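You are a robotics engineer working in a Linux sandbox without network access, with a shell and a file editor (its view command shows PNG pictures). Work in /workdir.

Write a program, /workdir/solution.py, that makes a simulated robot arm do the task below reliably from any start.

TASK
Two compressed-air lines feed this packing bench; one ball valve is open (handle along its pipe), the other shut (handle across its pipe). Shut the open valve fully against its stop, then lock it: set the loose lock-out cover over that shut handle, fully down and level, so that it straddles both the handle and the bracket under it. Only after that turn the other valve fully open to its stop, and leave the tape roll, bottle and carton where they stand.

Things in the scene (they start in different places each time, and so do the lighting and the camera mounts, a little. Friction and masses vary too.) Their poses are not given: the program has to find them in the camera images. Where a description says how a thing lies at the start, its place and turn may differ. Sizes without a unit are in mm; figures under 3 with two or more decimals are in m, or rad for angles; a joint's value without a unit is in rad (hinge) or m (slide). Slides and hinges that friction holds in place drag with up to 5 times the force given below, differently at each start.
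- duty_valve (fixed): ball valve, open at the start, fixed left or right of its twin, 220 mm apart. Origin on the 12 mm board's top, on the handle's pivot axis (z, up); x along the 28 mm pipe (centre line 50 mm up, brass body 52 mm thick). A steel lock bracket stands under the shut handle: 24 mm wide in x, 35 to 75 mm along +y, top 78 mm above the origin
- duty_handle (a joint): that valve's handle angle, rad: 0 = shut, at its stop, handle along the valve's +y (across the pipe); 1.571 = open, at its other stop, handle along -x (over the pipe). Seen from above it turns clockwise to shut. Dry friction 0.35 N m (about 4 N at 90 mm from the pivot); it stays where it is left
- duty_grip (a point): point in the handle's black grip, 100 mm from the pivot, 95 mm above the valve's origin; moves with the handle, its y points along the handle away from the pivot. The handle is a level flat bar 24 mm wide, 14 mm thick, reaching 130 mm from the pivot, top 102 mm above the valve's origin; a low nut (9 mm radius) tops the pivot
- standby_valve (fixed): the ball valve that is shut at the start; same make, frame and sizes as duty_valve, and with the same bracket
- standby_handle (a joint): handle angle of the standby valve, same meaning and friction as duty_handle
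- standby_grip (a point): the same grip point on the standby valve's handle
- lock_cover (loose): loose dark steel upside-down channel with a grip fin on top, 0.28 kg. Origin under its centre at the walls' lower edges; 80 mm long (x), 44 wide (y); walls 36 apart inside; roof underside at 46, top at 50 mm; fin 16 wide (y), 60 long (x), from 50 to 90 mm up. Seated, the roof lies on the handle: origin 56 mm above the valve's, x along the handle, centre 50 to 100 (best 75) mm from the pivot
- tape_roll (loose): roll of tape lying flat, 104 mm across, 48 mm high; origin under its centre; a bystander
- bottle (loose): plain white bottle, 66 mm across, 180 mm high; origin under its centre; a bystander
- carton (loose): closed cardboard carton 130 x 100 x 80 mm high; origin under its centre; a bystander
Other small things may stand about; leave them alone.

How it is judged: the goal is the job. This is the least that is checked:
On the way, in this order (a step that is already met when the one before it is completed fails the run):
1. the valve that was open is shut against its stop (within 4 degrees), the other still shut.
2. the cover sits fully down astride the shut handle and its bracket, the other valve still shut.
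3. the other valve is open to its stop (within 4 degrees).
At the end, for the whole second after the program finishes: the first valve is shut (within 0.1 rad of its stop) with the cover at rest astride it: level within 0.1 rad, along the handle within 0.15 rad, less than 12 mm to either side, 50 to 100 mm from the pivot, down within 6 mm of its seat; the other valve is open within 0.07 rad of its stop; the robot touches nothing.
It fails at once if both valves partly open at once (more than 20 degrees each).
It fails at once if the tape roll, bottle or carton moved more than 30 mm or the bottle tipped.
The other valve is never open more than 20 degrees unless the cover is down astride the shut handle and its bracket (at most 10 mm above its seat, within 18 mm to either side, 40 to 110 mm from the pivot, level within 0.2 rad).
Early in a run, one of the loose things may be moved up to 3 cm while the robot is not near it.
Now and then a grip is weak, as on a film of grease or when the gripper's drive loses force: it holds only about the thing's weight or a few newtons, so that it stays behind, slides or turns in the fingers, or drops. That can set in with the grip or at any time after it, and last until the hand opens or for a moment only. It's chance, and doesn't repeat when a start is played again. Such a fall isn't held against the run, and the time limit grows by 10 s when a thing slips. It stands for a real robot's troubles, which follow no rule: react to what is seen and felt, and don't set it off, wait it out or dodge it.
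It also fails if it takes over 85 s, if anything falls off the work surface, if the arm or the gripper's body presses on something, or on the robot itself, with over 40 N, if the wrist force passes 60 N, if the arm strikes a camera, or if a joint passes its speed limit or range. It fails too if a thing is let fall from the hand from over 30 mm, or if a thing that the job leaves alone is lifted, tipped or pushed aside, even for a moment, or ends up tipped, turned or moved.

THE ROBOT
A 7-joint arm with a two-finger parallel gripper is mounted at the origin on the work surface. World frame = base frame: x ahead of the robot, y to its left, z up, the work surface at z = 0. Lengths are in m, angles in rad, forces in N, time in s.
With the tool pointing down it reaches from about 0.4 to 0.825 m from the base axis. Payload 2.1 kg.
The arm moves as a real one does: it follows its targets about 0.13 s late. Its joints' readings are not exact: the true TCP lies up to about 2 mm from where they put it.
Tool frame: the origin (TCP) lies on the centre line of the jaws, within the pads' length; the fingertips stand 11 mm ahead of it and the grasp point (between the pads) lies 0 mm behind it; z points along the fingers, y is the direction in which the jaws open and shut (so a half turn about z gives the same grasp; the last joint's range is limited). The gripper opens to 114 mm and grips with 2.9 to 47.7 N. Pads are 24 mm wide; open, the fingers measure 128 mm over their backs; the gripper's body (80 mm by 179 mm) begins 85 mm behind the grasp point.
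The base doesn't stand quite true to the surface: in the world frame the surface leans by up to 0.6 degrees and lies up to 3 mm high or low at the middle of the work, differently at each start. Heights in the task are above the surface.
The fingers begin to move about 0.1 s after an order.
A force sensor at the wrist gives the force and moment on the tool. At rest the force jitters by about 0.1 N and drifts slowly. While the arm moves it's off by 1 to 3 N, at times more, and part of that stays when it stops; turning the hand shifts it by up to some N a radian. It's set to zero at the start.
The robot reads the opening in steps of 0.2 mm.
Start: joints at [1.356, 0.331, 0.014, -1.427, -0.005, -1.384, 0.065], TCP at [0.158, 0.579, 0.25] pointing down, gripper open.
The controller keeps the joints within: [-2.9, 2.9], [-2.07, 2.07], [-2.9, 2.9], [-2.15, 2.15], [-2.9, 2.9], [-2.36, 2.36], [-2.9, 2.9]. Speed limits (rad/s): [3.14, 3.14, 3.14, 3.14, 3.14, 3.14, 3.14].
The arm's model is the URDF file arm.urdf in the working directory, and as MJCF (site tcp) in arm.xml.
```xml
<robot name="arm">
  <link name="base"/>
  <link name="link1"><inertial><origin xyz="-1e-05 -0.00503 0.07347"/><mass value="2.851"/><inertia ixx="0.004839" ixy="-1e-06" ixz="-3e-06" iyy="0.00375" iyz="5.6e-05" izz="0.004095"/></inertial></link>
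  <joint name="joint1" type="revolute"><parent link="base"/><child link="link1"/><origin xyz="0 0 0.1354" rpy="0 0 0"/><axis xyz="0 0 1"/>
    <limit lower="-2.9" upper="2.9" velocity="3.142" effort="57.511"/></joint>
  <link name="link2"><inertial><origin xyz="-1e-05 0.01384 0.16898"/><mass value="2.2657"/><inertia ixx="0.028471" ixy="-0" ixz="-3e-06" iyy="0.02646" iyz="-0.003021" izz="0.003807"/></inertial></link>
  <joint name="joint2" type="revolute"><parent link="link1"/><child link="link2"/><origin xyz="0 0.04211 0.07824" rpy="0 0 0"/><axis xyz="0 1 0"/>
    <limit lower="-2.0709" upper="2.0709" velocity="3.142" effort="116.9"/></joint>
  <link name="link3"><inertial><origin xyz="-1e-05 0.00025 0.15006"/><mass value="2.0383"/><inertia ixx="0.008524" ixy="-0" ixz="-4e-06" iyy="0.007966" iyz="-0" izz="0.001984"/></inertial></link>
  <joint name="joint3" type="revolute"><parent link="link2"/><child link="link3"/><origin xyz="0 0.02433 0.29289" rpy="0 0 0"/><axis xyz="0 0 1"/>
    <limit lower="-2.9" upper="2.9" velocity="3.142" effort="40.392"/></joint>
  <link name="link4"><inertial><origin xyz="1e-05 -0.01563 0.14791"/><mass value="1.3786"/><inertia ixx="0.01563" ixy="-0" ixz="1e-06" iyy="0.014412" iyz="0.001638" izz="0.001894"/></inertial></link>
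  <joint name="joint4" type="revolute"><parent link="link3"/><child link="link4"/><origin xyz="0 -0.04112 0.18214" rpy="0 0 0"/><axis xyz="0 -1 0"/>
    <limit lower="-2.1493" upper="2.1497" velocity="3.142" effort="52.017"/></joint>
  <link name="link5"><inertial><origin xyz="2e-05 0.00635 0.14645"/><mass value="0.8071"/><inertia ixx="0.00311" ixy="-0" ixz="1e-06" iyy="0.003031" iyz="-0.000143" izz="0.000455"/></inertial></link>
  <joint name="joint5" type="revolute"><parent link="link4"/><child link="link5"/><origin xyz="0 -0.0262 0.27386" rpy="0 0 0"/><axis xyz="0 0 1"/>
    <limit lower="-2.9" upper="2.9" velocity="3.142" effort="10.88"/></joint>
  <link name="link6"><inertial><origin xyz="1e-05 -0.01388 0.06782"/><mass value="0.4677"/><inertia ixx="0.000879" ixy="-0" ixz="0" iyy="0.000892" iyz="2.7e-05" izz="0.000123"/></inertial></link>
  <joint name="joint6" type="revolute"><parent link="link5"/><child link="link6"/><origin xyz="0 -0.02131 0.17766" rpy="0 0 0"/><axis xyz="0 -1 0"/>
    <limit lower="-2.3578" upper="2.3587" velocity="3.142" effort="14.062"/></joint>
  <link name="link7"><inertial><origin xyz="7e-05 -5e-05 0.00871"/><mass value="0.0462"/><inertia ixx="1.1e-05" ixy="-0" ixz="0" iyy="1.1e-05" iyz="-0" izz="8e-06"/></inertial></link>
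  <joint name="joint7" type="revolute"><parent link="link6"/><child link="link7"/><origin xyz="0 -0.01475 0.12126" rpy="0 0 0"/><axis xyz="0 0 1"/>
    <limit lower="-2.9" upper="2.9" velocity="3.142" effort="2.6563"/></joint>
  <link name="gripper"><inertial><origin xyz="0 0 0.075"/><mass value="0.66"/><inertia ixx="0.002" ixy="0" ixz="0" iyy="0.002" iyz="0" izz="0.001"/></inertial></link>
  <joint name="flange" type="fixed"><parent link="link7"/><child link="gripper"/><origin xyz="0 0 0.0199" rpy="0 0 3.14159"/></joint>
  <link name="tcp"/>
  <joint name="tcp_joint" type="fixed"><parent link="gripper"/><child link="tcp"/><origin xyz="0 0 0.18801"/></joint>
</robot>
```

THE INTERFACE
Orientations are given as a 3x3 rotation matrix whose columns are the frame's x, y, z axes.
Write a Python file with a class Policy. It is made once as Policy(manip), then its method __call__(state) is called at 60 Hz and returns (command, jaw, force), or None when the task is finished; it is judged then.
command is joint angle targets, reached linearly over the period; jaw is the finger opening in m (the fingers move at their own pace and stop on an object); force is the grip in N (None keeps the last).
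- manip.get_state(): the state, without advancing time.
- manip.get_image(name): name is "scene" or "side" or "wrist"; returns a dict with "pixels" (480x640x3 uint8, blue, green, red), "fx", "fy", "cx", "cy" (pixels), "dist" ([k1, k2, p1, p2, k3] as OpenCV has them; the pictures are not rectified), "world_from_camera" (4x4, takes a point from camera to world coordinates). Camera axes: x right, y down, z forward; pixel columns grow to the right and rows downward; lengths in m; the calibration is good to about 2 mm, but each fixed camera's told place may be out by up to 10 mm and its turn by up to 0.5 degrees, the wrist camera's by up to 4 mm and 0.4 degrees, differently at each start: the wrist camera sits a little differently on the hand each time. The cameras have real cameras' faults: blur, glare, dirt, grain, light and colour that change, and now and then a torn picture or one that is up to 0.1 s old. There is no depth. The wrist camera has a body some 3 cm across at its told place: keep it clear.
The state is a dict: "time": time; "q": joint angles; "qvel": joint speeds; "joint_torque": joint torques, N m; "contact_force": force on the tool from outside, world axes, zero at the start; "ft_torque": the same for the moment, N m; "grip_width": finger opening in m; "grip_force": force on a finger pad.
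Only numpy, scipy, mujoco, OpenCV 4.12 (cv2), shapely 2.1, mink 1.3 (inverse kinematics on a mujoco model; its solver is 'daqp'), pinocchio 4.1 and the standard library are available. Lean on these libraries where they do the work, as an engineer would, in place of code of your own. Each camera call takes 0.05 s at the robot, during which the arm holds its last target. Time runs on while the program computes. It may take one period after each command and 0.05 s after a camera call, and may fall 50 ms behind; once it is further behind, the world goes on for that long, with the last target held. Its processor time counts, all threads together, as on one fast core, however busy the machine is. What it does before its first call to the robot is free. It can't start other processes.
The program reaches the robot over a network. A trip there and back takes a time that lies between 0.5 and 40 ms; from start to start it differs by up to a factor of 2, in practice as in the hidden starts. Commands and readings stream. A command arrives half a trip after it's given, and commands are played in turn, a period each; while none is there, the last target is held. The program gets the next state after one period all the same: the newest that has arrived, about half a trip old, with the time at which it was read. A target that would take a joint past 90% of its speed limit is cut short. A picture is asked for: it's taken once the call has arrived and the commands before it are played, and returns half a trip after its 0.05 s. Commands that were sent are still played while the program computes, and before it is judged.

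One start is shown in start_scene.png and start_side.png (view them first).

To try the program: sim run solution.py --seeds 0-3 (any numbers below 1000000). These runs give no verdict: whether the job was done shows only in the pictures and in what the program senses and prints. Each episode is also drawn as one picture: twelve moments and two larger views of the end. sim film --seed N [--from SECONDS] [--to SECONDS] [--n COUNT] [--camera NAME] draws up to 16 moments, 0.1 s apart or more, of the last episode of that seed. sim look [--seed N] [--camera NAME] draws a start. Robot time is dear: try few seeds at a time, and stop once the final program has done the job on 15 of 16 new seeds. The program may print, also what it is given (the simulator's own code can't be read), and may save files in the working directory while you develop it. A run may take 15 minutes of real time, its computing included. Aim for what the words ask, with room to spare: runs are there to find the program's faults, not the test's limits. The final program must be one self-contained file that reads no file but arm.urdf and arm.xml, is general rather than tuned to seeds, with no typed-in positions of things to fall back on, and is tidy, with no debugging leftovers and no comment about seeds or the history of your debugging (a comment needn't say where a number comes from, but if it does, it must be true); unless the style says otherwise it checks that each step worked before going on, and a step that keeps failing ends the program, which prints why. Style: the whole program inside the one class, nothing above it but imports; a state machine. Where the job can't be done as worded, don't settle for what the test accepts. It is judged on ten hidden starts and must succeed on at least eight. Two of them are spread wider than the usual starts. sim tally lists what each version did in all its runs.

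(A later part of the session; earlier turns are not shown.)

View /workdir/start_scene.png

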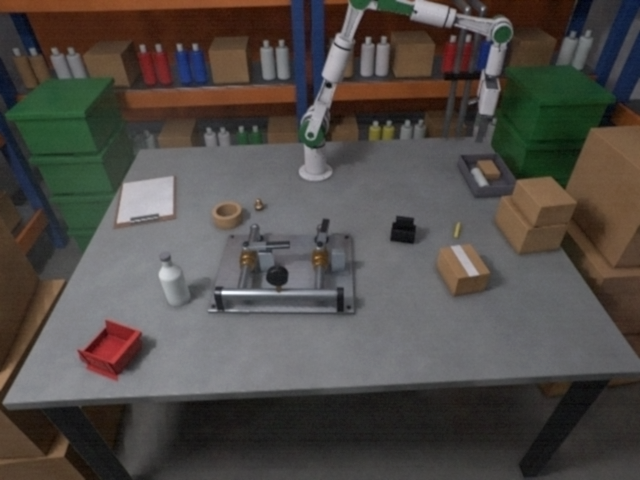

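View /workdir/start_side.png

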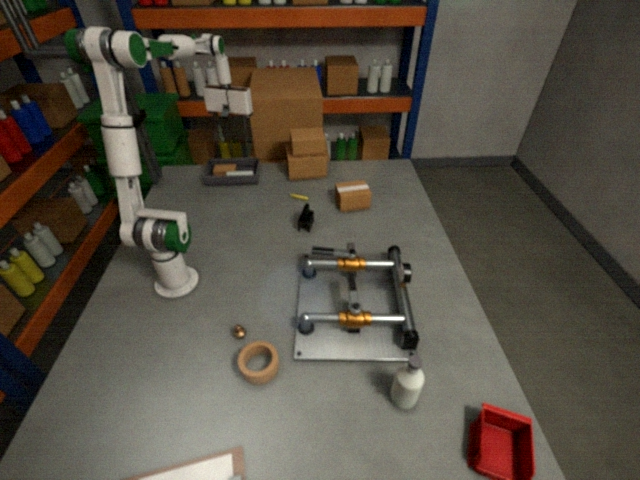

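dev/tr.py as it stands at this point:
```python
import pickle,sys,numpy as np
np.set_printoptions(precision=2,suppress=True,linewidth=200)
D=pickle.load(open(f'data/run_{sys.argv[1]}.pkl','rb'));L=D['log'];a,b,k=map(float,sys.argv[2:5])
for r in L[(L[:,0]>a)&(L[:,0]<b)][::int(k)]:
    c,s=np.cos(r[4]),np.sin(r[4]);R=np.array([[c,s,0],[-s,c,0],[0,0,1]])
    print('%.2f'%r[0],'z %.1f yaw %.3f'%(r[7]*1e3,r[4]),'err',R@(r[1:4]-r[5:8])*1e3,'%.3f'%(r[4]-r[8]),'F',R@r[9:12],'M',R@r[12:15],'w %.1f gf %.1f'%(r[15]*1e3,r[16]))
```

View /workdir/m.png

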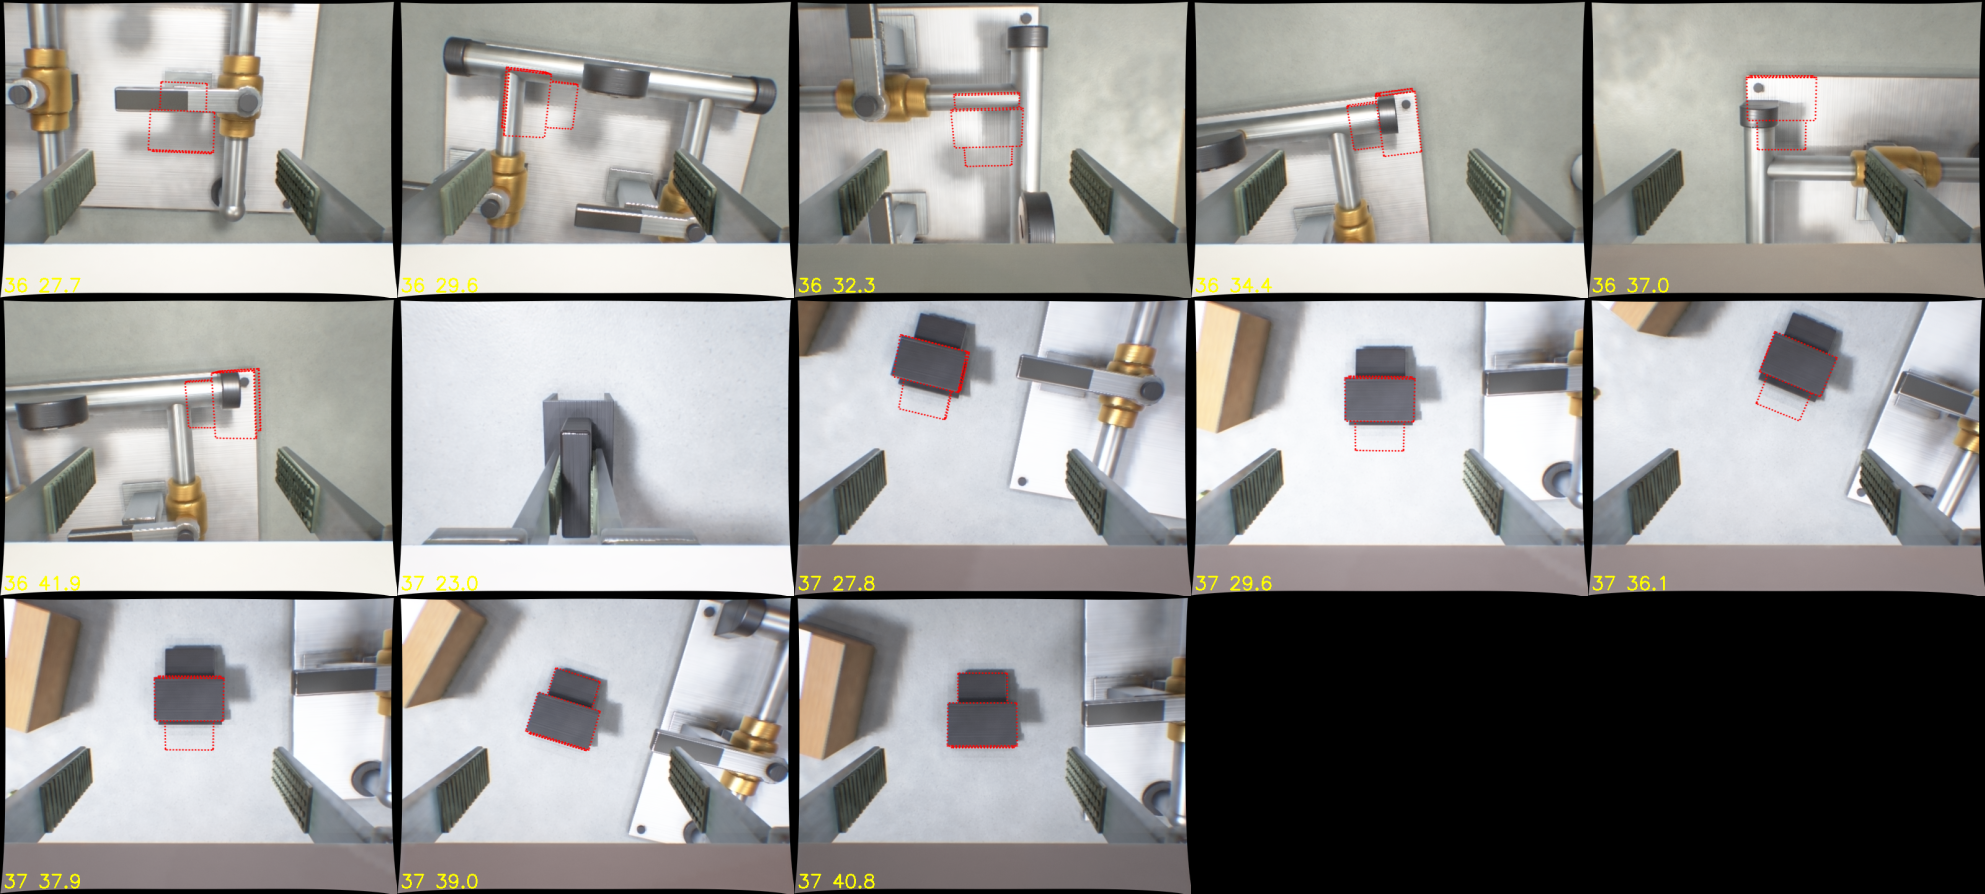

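```bash
cd /workdir; python3 dev/tr.py 37 44 50 12; echo;  python3 dev/tr.py 37 57.5 62 12; T0=44 T1=64 python3 dev/ov.py 37; sim film --seed 37 --from 57 --to 62 --n 12 --camera side
```

View /workdir/m.png

```text
44.02 z 14.7 yaw 0.000 err [-0.   -0.03 -2.85] -0.000 F [0.46 0.23 0.09] M [-0.01 -0.    0.01] w 85.1 gf 0.0
44.22 z 10.7 yaw 0.000 err [ 0.01 -0.03 -2.8 ] -0.000 F [0.74 0.5  0.26] M [-0.01 -0.01  0.02] w 85.1 gf 0.0
44.42 z 7.3 yaw 0.000 err [ 0.01 -0.05  0.13] -0.001 F [-0.29  1.03  5.67] M [-0.11  0.08  0.02] w 85.1 gf 3.5
44.62 z 7.3 yaw 0.000 err [-0.01 -0.06  2.02] -0.000 F [0.24 0.75 4.71] M [-0.17  0.03 -0.  ] w 85.1 gf 2.3
44.82 z 7.2 yaw 0.000 err [0.47 2.24 2.18] -0.011 F [-0.06 -0.32  1.38] M [-0.24  0.01  0.01] w 79.6 gf 0.4
45.02 z 7.2 yaw 0.000 err [0.5  1.6  2.15] -0.000 F [ 0.72 -0.74  0.97] M [-0.25 -0.09  0.01] w 60.1 gf 3.5
45.22 z 7.7 yaw 0.000 err [ 0.89 -0.5   3.12] -0.002 F [ 0.23 -0.14 -0.18] M [-0.12 -0.03  0.  ] w 60.1 gf 3.5
45.42 z 12.9 yaw 0.000 err [-3.63 -0.24  6.7 ] 0.001 F [ 1.29  0.52 -1.25] M [-0.02 -0.02  0.02] w 60.0 gf 3.5
45.62 z 24.2 yaw 0.000 err [-7.02 -0.34 10.6 ] 0.001 F [1.74 0.54 0.41] M [-0.06 -0.05  0.02] w 59.7 gf 3.5
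45.82 z 40.8 yaw 0.000 err [-6.63 -0.54 12.77] 0.005 F [-0.06  1.63 -0.35] M [0.03 0.01 0.01] w 16.4 gf 0.0
46.02 z 59.7 yaw 0.000 err [-6.12 -0.5  12.67] 0.002 F [-0.11  0.38 -0.03] M [ 0.   -0.    0.01] w 0.5 gf 0.0
46.22 z 77.6 yaw 0.000 err [-4.81 -0.29 10.06] 0.001 F [-0.04 -0.03  1.23] M [-0.01 -0.    0.01] w 0.5 gf 0.0
46.42 z 90.9 yaw 0.000 err [-2.44 -0.04  5.51] 0.000 F [ 0.85  0.53 -0.  ] M [-0.01 -0.01  0.02] w 0.5 gf 0.0
46.67 z 97.6 yaw 0.000 err [0.87 0.42 0.26] 0.000 F [-0.02  0.11  0.03] M [-0.01 -0.01  0.01] w 0.5 gf 0.0
46.88 z 97.3 yaw 0.000 err [-1.58 -0.08  0.52] 0.001 F [0.78 0.28 0.21] M [ 0.   -0.01  0.01] w 0.5 gf 0.0
47.08 z 97.4 yaw 0.000 err [0.56 1.09 0.46] 0.003 F [0.66 0.59 0.2 ] M [0.   0.06 0.01] w 0.5 gf 0.0
47.27 z 97.7 yaw 0.000 err [0.92 1.25 0.14] 0.003 F [0.69 0.31 0.  ] M [-0.01  0.16  0.01] w 0.5 gf 0.0
47.53 z 97.7 yaw 0.000 err [ 2.15 -1.14  0.15] -0.002 F [-0.05  1.12 -0.03] M [0.01 0.23 0.02] w 0.5 gf 0.0
47.73 z 97.9 yaw 0.000 err [ 0.45 -0.62 -3.56] -0.000 F [-0.01  0.16 -0.15] M [-0.    0.21  0.01] w 0.5 gf 0.0
47.93 z 94.7 yaw 0.000 err [-0.24 -0.42 -6.33] 0.001 F [0.27 0.34 0.08] M [0.   0.22 0.02] w 0.5 gf 0.0
48.13 z 87.4 yaw 0.000 err [-0.13  0.16 -5.07] 0.001 F [0.68 0.25 0.29] M [-0.03  0.2   0.01] w 0.5 gf 0.0
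48.33 z 80.7 yaw 0.000 err [ 0.02 -0.13 -4.38] -0.000 F [0.08 0.4  0.41] M [0.01 0.22 0.02] w 0.5 gf 0.0
48.53 z 74.6 yaw 0.000 err [ 0.05 -0.16 -4.21] -0.000 F [ 0.83 -0.06  0.23] M [-0.01  0.21  0.01] w 0.5 gf 0.0
48.73 z 68.5 yaw 0.000 err [ 0.09 -0.31 -4.18] -0.000 F [0.87 0.35 0.17] M [-0.02  0.21  0.  ] w 0.5 gf 0.0
49.00 z 62.9 yaw 0.000 err [ 0.22 -0.42 -0.06] -0.001 F [ 0.25  0.33 -0.06] M [0.01 0.21 0.01] w 1.5 gf 0.0
49.20 z 62.9 yaw 0.000 err [ 0.04 -0.33 -0.05] -0.000 F [ 0.26  0.38 -0.14] M [0.   0.21 0.  ] w 25.1 gf 0.0
49.40 z 62.9 yaw 0.000 err [-0.01 -0.21  5.73] -0.000 F [ 0.2   0.31 -0.24] M [-0.    0.21  0.  ] w 52.0 gf 0.0
49.60 z 76.1 yaw 0.000 err [ 3.52  2.25 45.12] -0.003 F [ 0.99  1.09 -1.34] M [0.01 0.23 0.02] w 78.9 gf 0.0
49.80 z 137.4 yaw 0.000 err [ 1.29  2.5  50.97] -0.005 F [-0.22  1.04 -0.33] M [-0.02  0.21  0.01] w 106.0 gf 0.0

57.52 z 7.1 yaw 0.044 err [0.2  3.52 2.18] -0.001 F [ 0.87 -0.54  0.78] M [-0.19 -0.05  0.02] w 71.5 gf 0.3
57.72 z 7.1 yaw 0.044 err [0.49 2.64 2.14] -0.003 F [ 0.81 -0.27  0.52] M [-0.23 -0.09  0.01] w 60.1 gf 3.7
57.92 z 7.9 yaw 0.044 err [-0.18 -0.04  4.92] -0.002 F [ 0.24  0.36 -2.25] M [-0.14 -0.05  0.03] w 60.1 gf 3.5
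58.12 z 15.5 yaw 0.044 err [-4.09  0.26  8.49] 0.007 F [ 0.02  0.75 -1.61] M [-0.03  0.   -0.02] w 60.0 gf 3.5
58.32 z 28.4 yaw 0.044 err [-6.8  -0.01 12.17] 0.002 F [-0.31  0.64 -2.76] M [-0.06 -0.05  0.01] w 60.0 gf 3.5
58.52 z 46.4 yaw 0.044 err [-6.68 -0.16 13.21] 0.001 F [ 0.13  0.43 -2.07] M [-0.05 -0.01  0.01] w 60.0 gf 3.5
58.72 z 65.2 yaw 0.044 err [-4.84  0.18 11.93] 0.001 F [ 0.03 -0.46 -2.83] M [-0.05 -0.02  0.01] w 60.0 gf 3.5
58.92 z 81.5 yaw 0.044 err [-3.64 -0.02  8.39] 0.000 F [-0.34 -0.31 -3.48] M [-0.03  0.    0.  ] w 60.0 gf 3.5
59.12 z 91.8 yaw 0.044 err [-2.08 -0.09  3.6 ] 0.000 F [ 0.79 -0.29 -3.19] M [-0.04 -0.07  0.01] w 60.0 gf 3.5
59.38 z 95.0 yaw 0.044 err [0.48 0.24 0.57] 0.000 F [ 0.7   0.16 -3.66] M [-0.01 -0.    0.01] w 60.0 gf 3.5
59.58 z 95.0 yaw 0.044 err [-0.36  0.3   0.52] 0.001 F [ 0.06  0.45 -3.21] M [0.01 0.   0.02] w 60.0 gf 3.5
59.78 z 95.1 yaw 0.044 err [1.15 1.1  0.48] 0.001 F [ 0.87  0.82 -3.44] M [-0.01  0.26  0.02] w 60.0 gf 3.5
59.98 z 95.0 yaw 0.044 err [2.09 0.92 0.53] 0.000 F [-0.17  0.01 -2.66] M [-0.02  0.45 -0.01] w 60.0 gf 3.5
60.25 z 95.2 yaw 0.044 err [ 1.79 -1.08  0.33] -0.002 F [ 0.59  0.49 -3.51] M [-0.    0.54  0.01] w 60.0 gf 3.5
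60.45 z 95.2 yaw 0.044 err [ 0.02 -0.38 -5.66] 0.000 F [ 0.02  0.54 -3.68] M [-0.    0.52  0.  ] w 60.0 gf 3.5
60.65 z 89.6 yaw 0.044 err [-0.28 -0.59 -6.04] -0.007 F [-0.57 -0.17 -0.28] M [-0.05  0.28 -0.02] w 60.0 gf 3.5
60.92 z 86.3 yaw 0.044 err [1.2  0.06 3.  ] 0.002 F [-2.34 -0.74 -0.38] M [-0.14  0.4  -0.05] w 63.8 gf 0.0
61.12 z 86.8 yaw 0.044 err [1.49 0.3  2.57] 0.001 F [0.28 0.1  0.03] M [-0.    0.22  0.  ] w 89.0 gf 0.0
61.32 z 87.9 yaw 0.044 err [ 1.42  0.67 13.46] 0.000 F [ 0.37  0.51 -0.16] M [0.01 0.2  0.02] w 112.0 gf 0.0
61.52 z 115.5 yaw 0.044 err [ 1.41  1.53 45.11] -0.000 F [ 1.24  1.53 -0.29] M [-0.01  0.23  0.  ] w 113.5 gf 0.0
61.72 z 178.0 yaw 0.044 err [-0.41  1.27 32.97] -0.002 F [-0.25  1.04  0.17] M [0.   0.2  0.01] w 113.5 gf 0.0
61.92 z 213.2 yaw 0.044 err [-0.56  1.13  1.8 ] -0.001 F [1.53 0.37 0.49] M [-0.01  0.19  0.02] w 113.5 gf 0.0
picture: /workdir/pics/part_0_37.png
```

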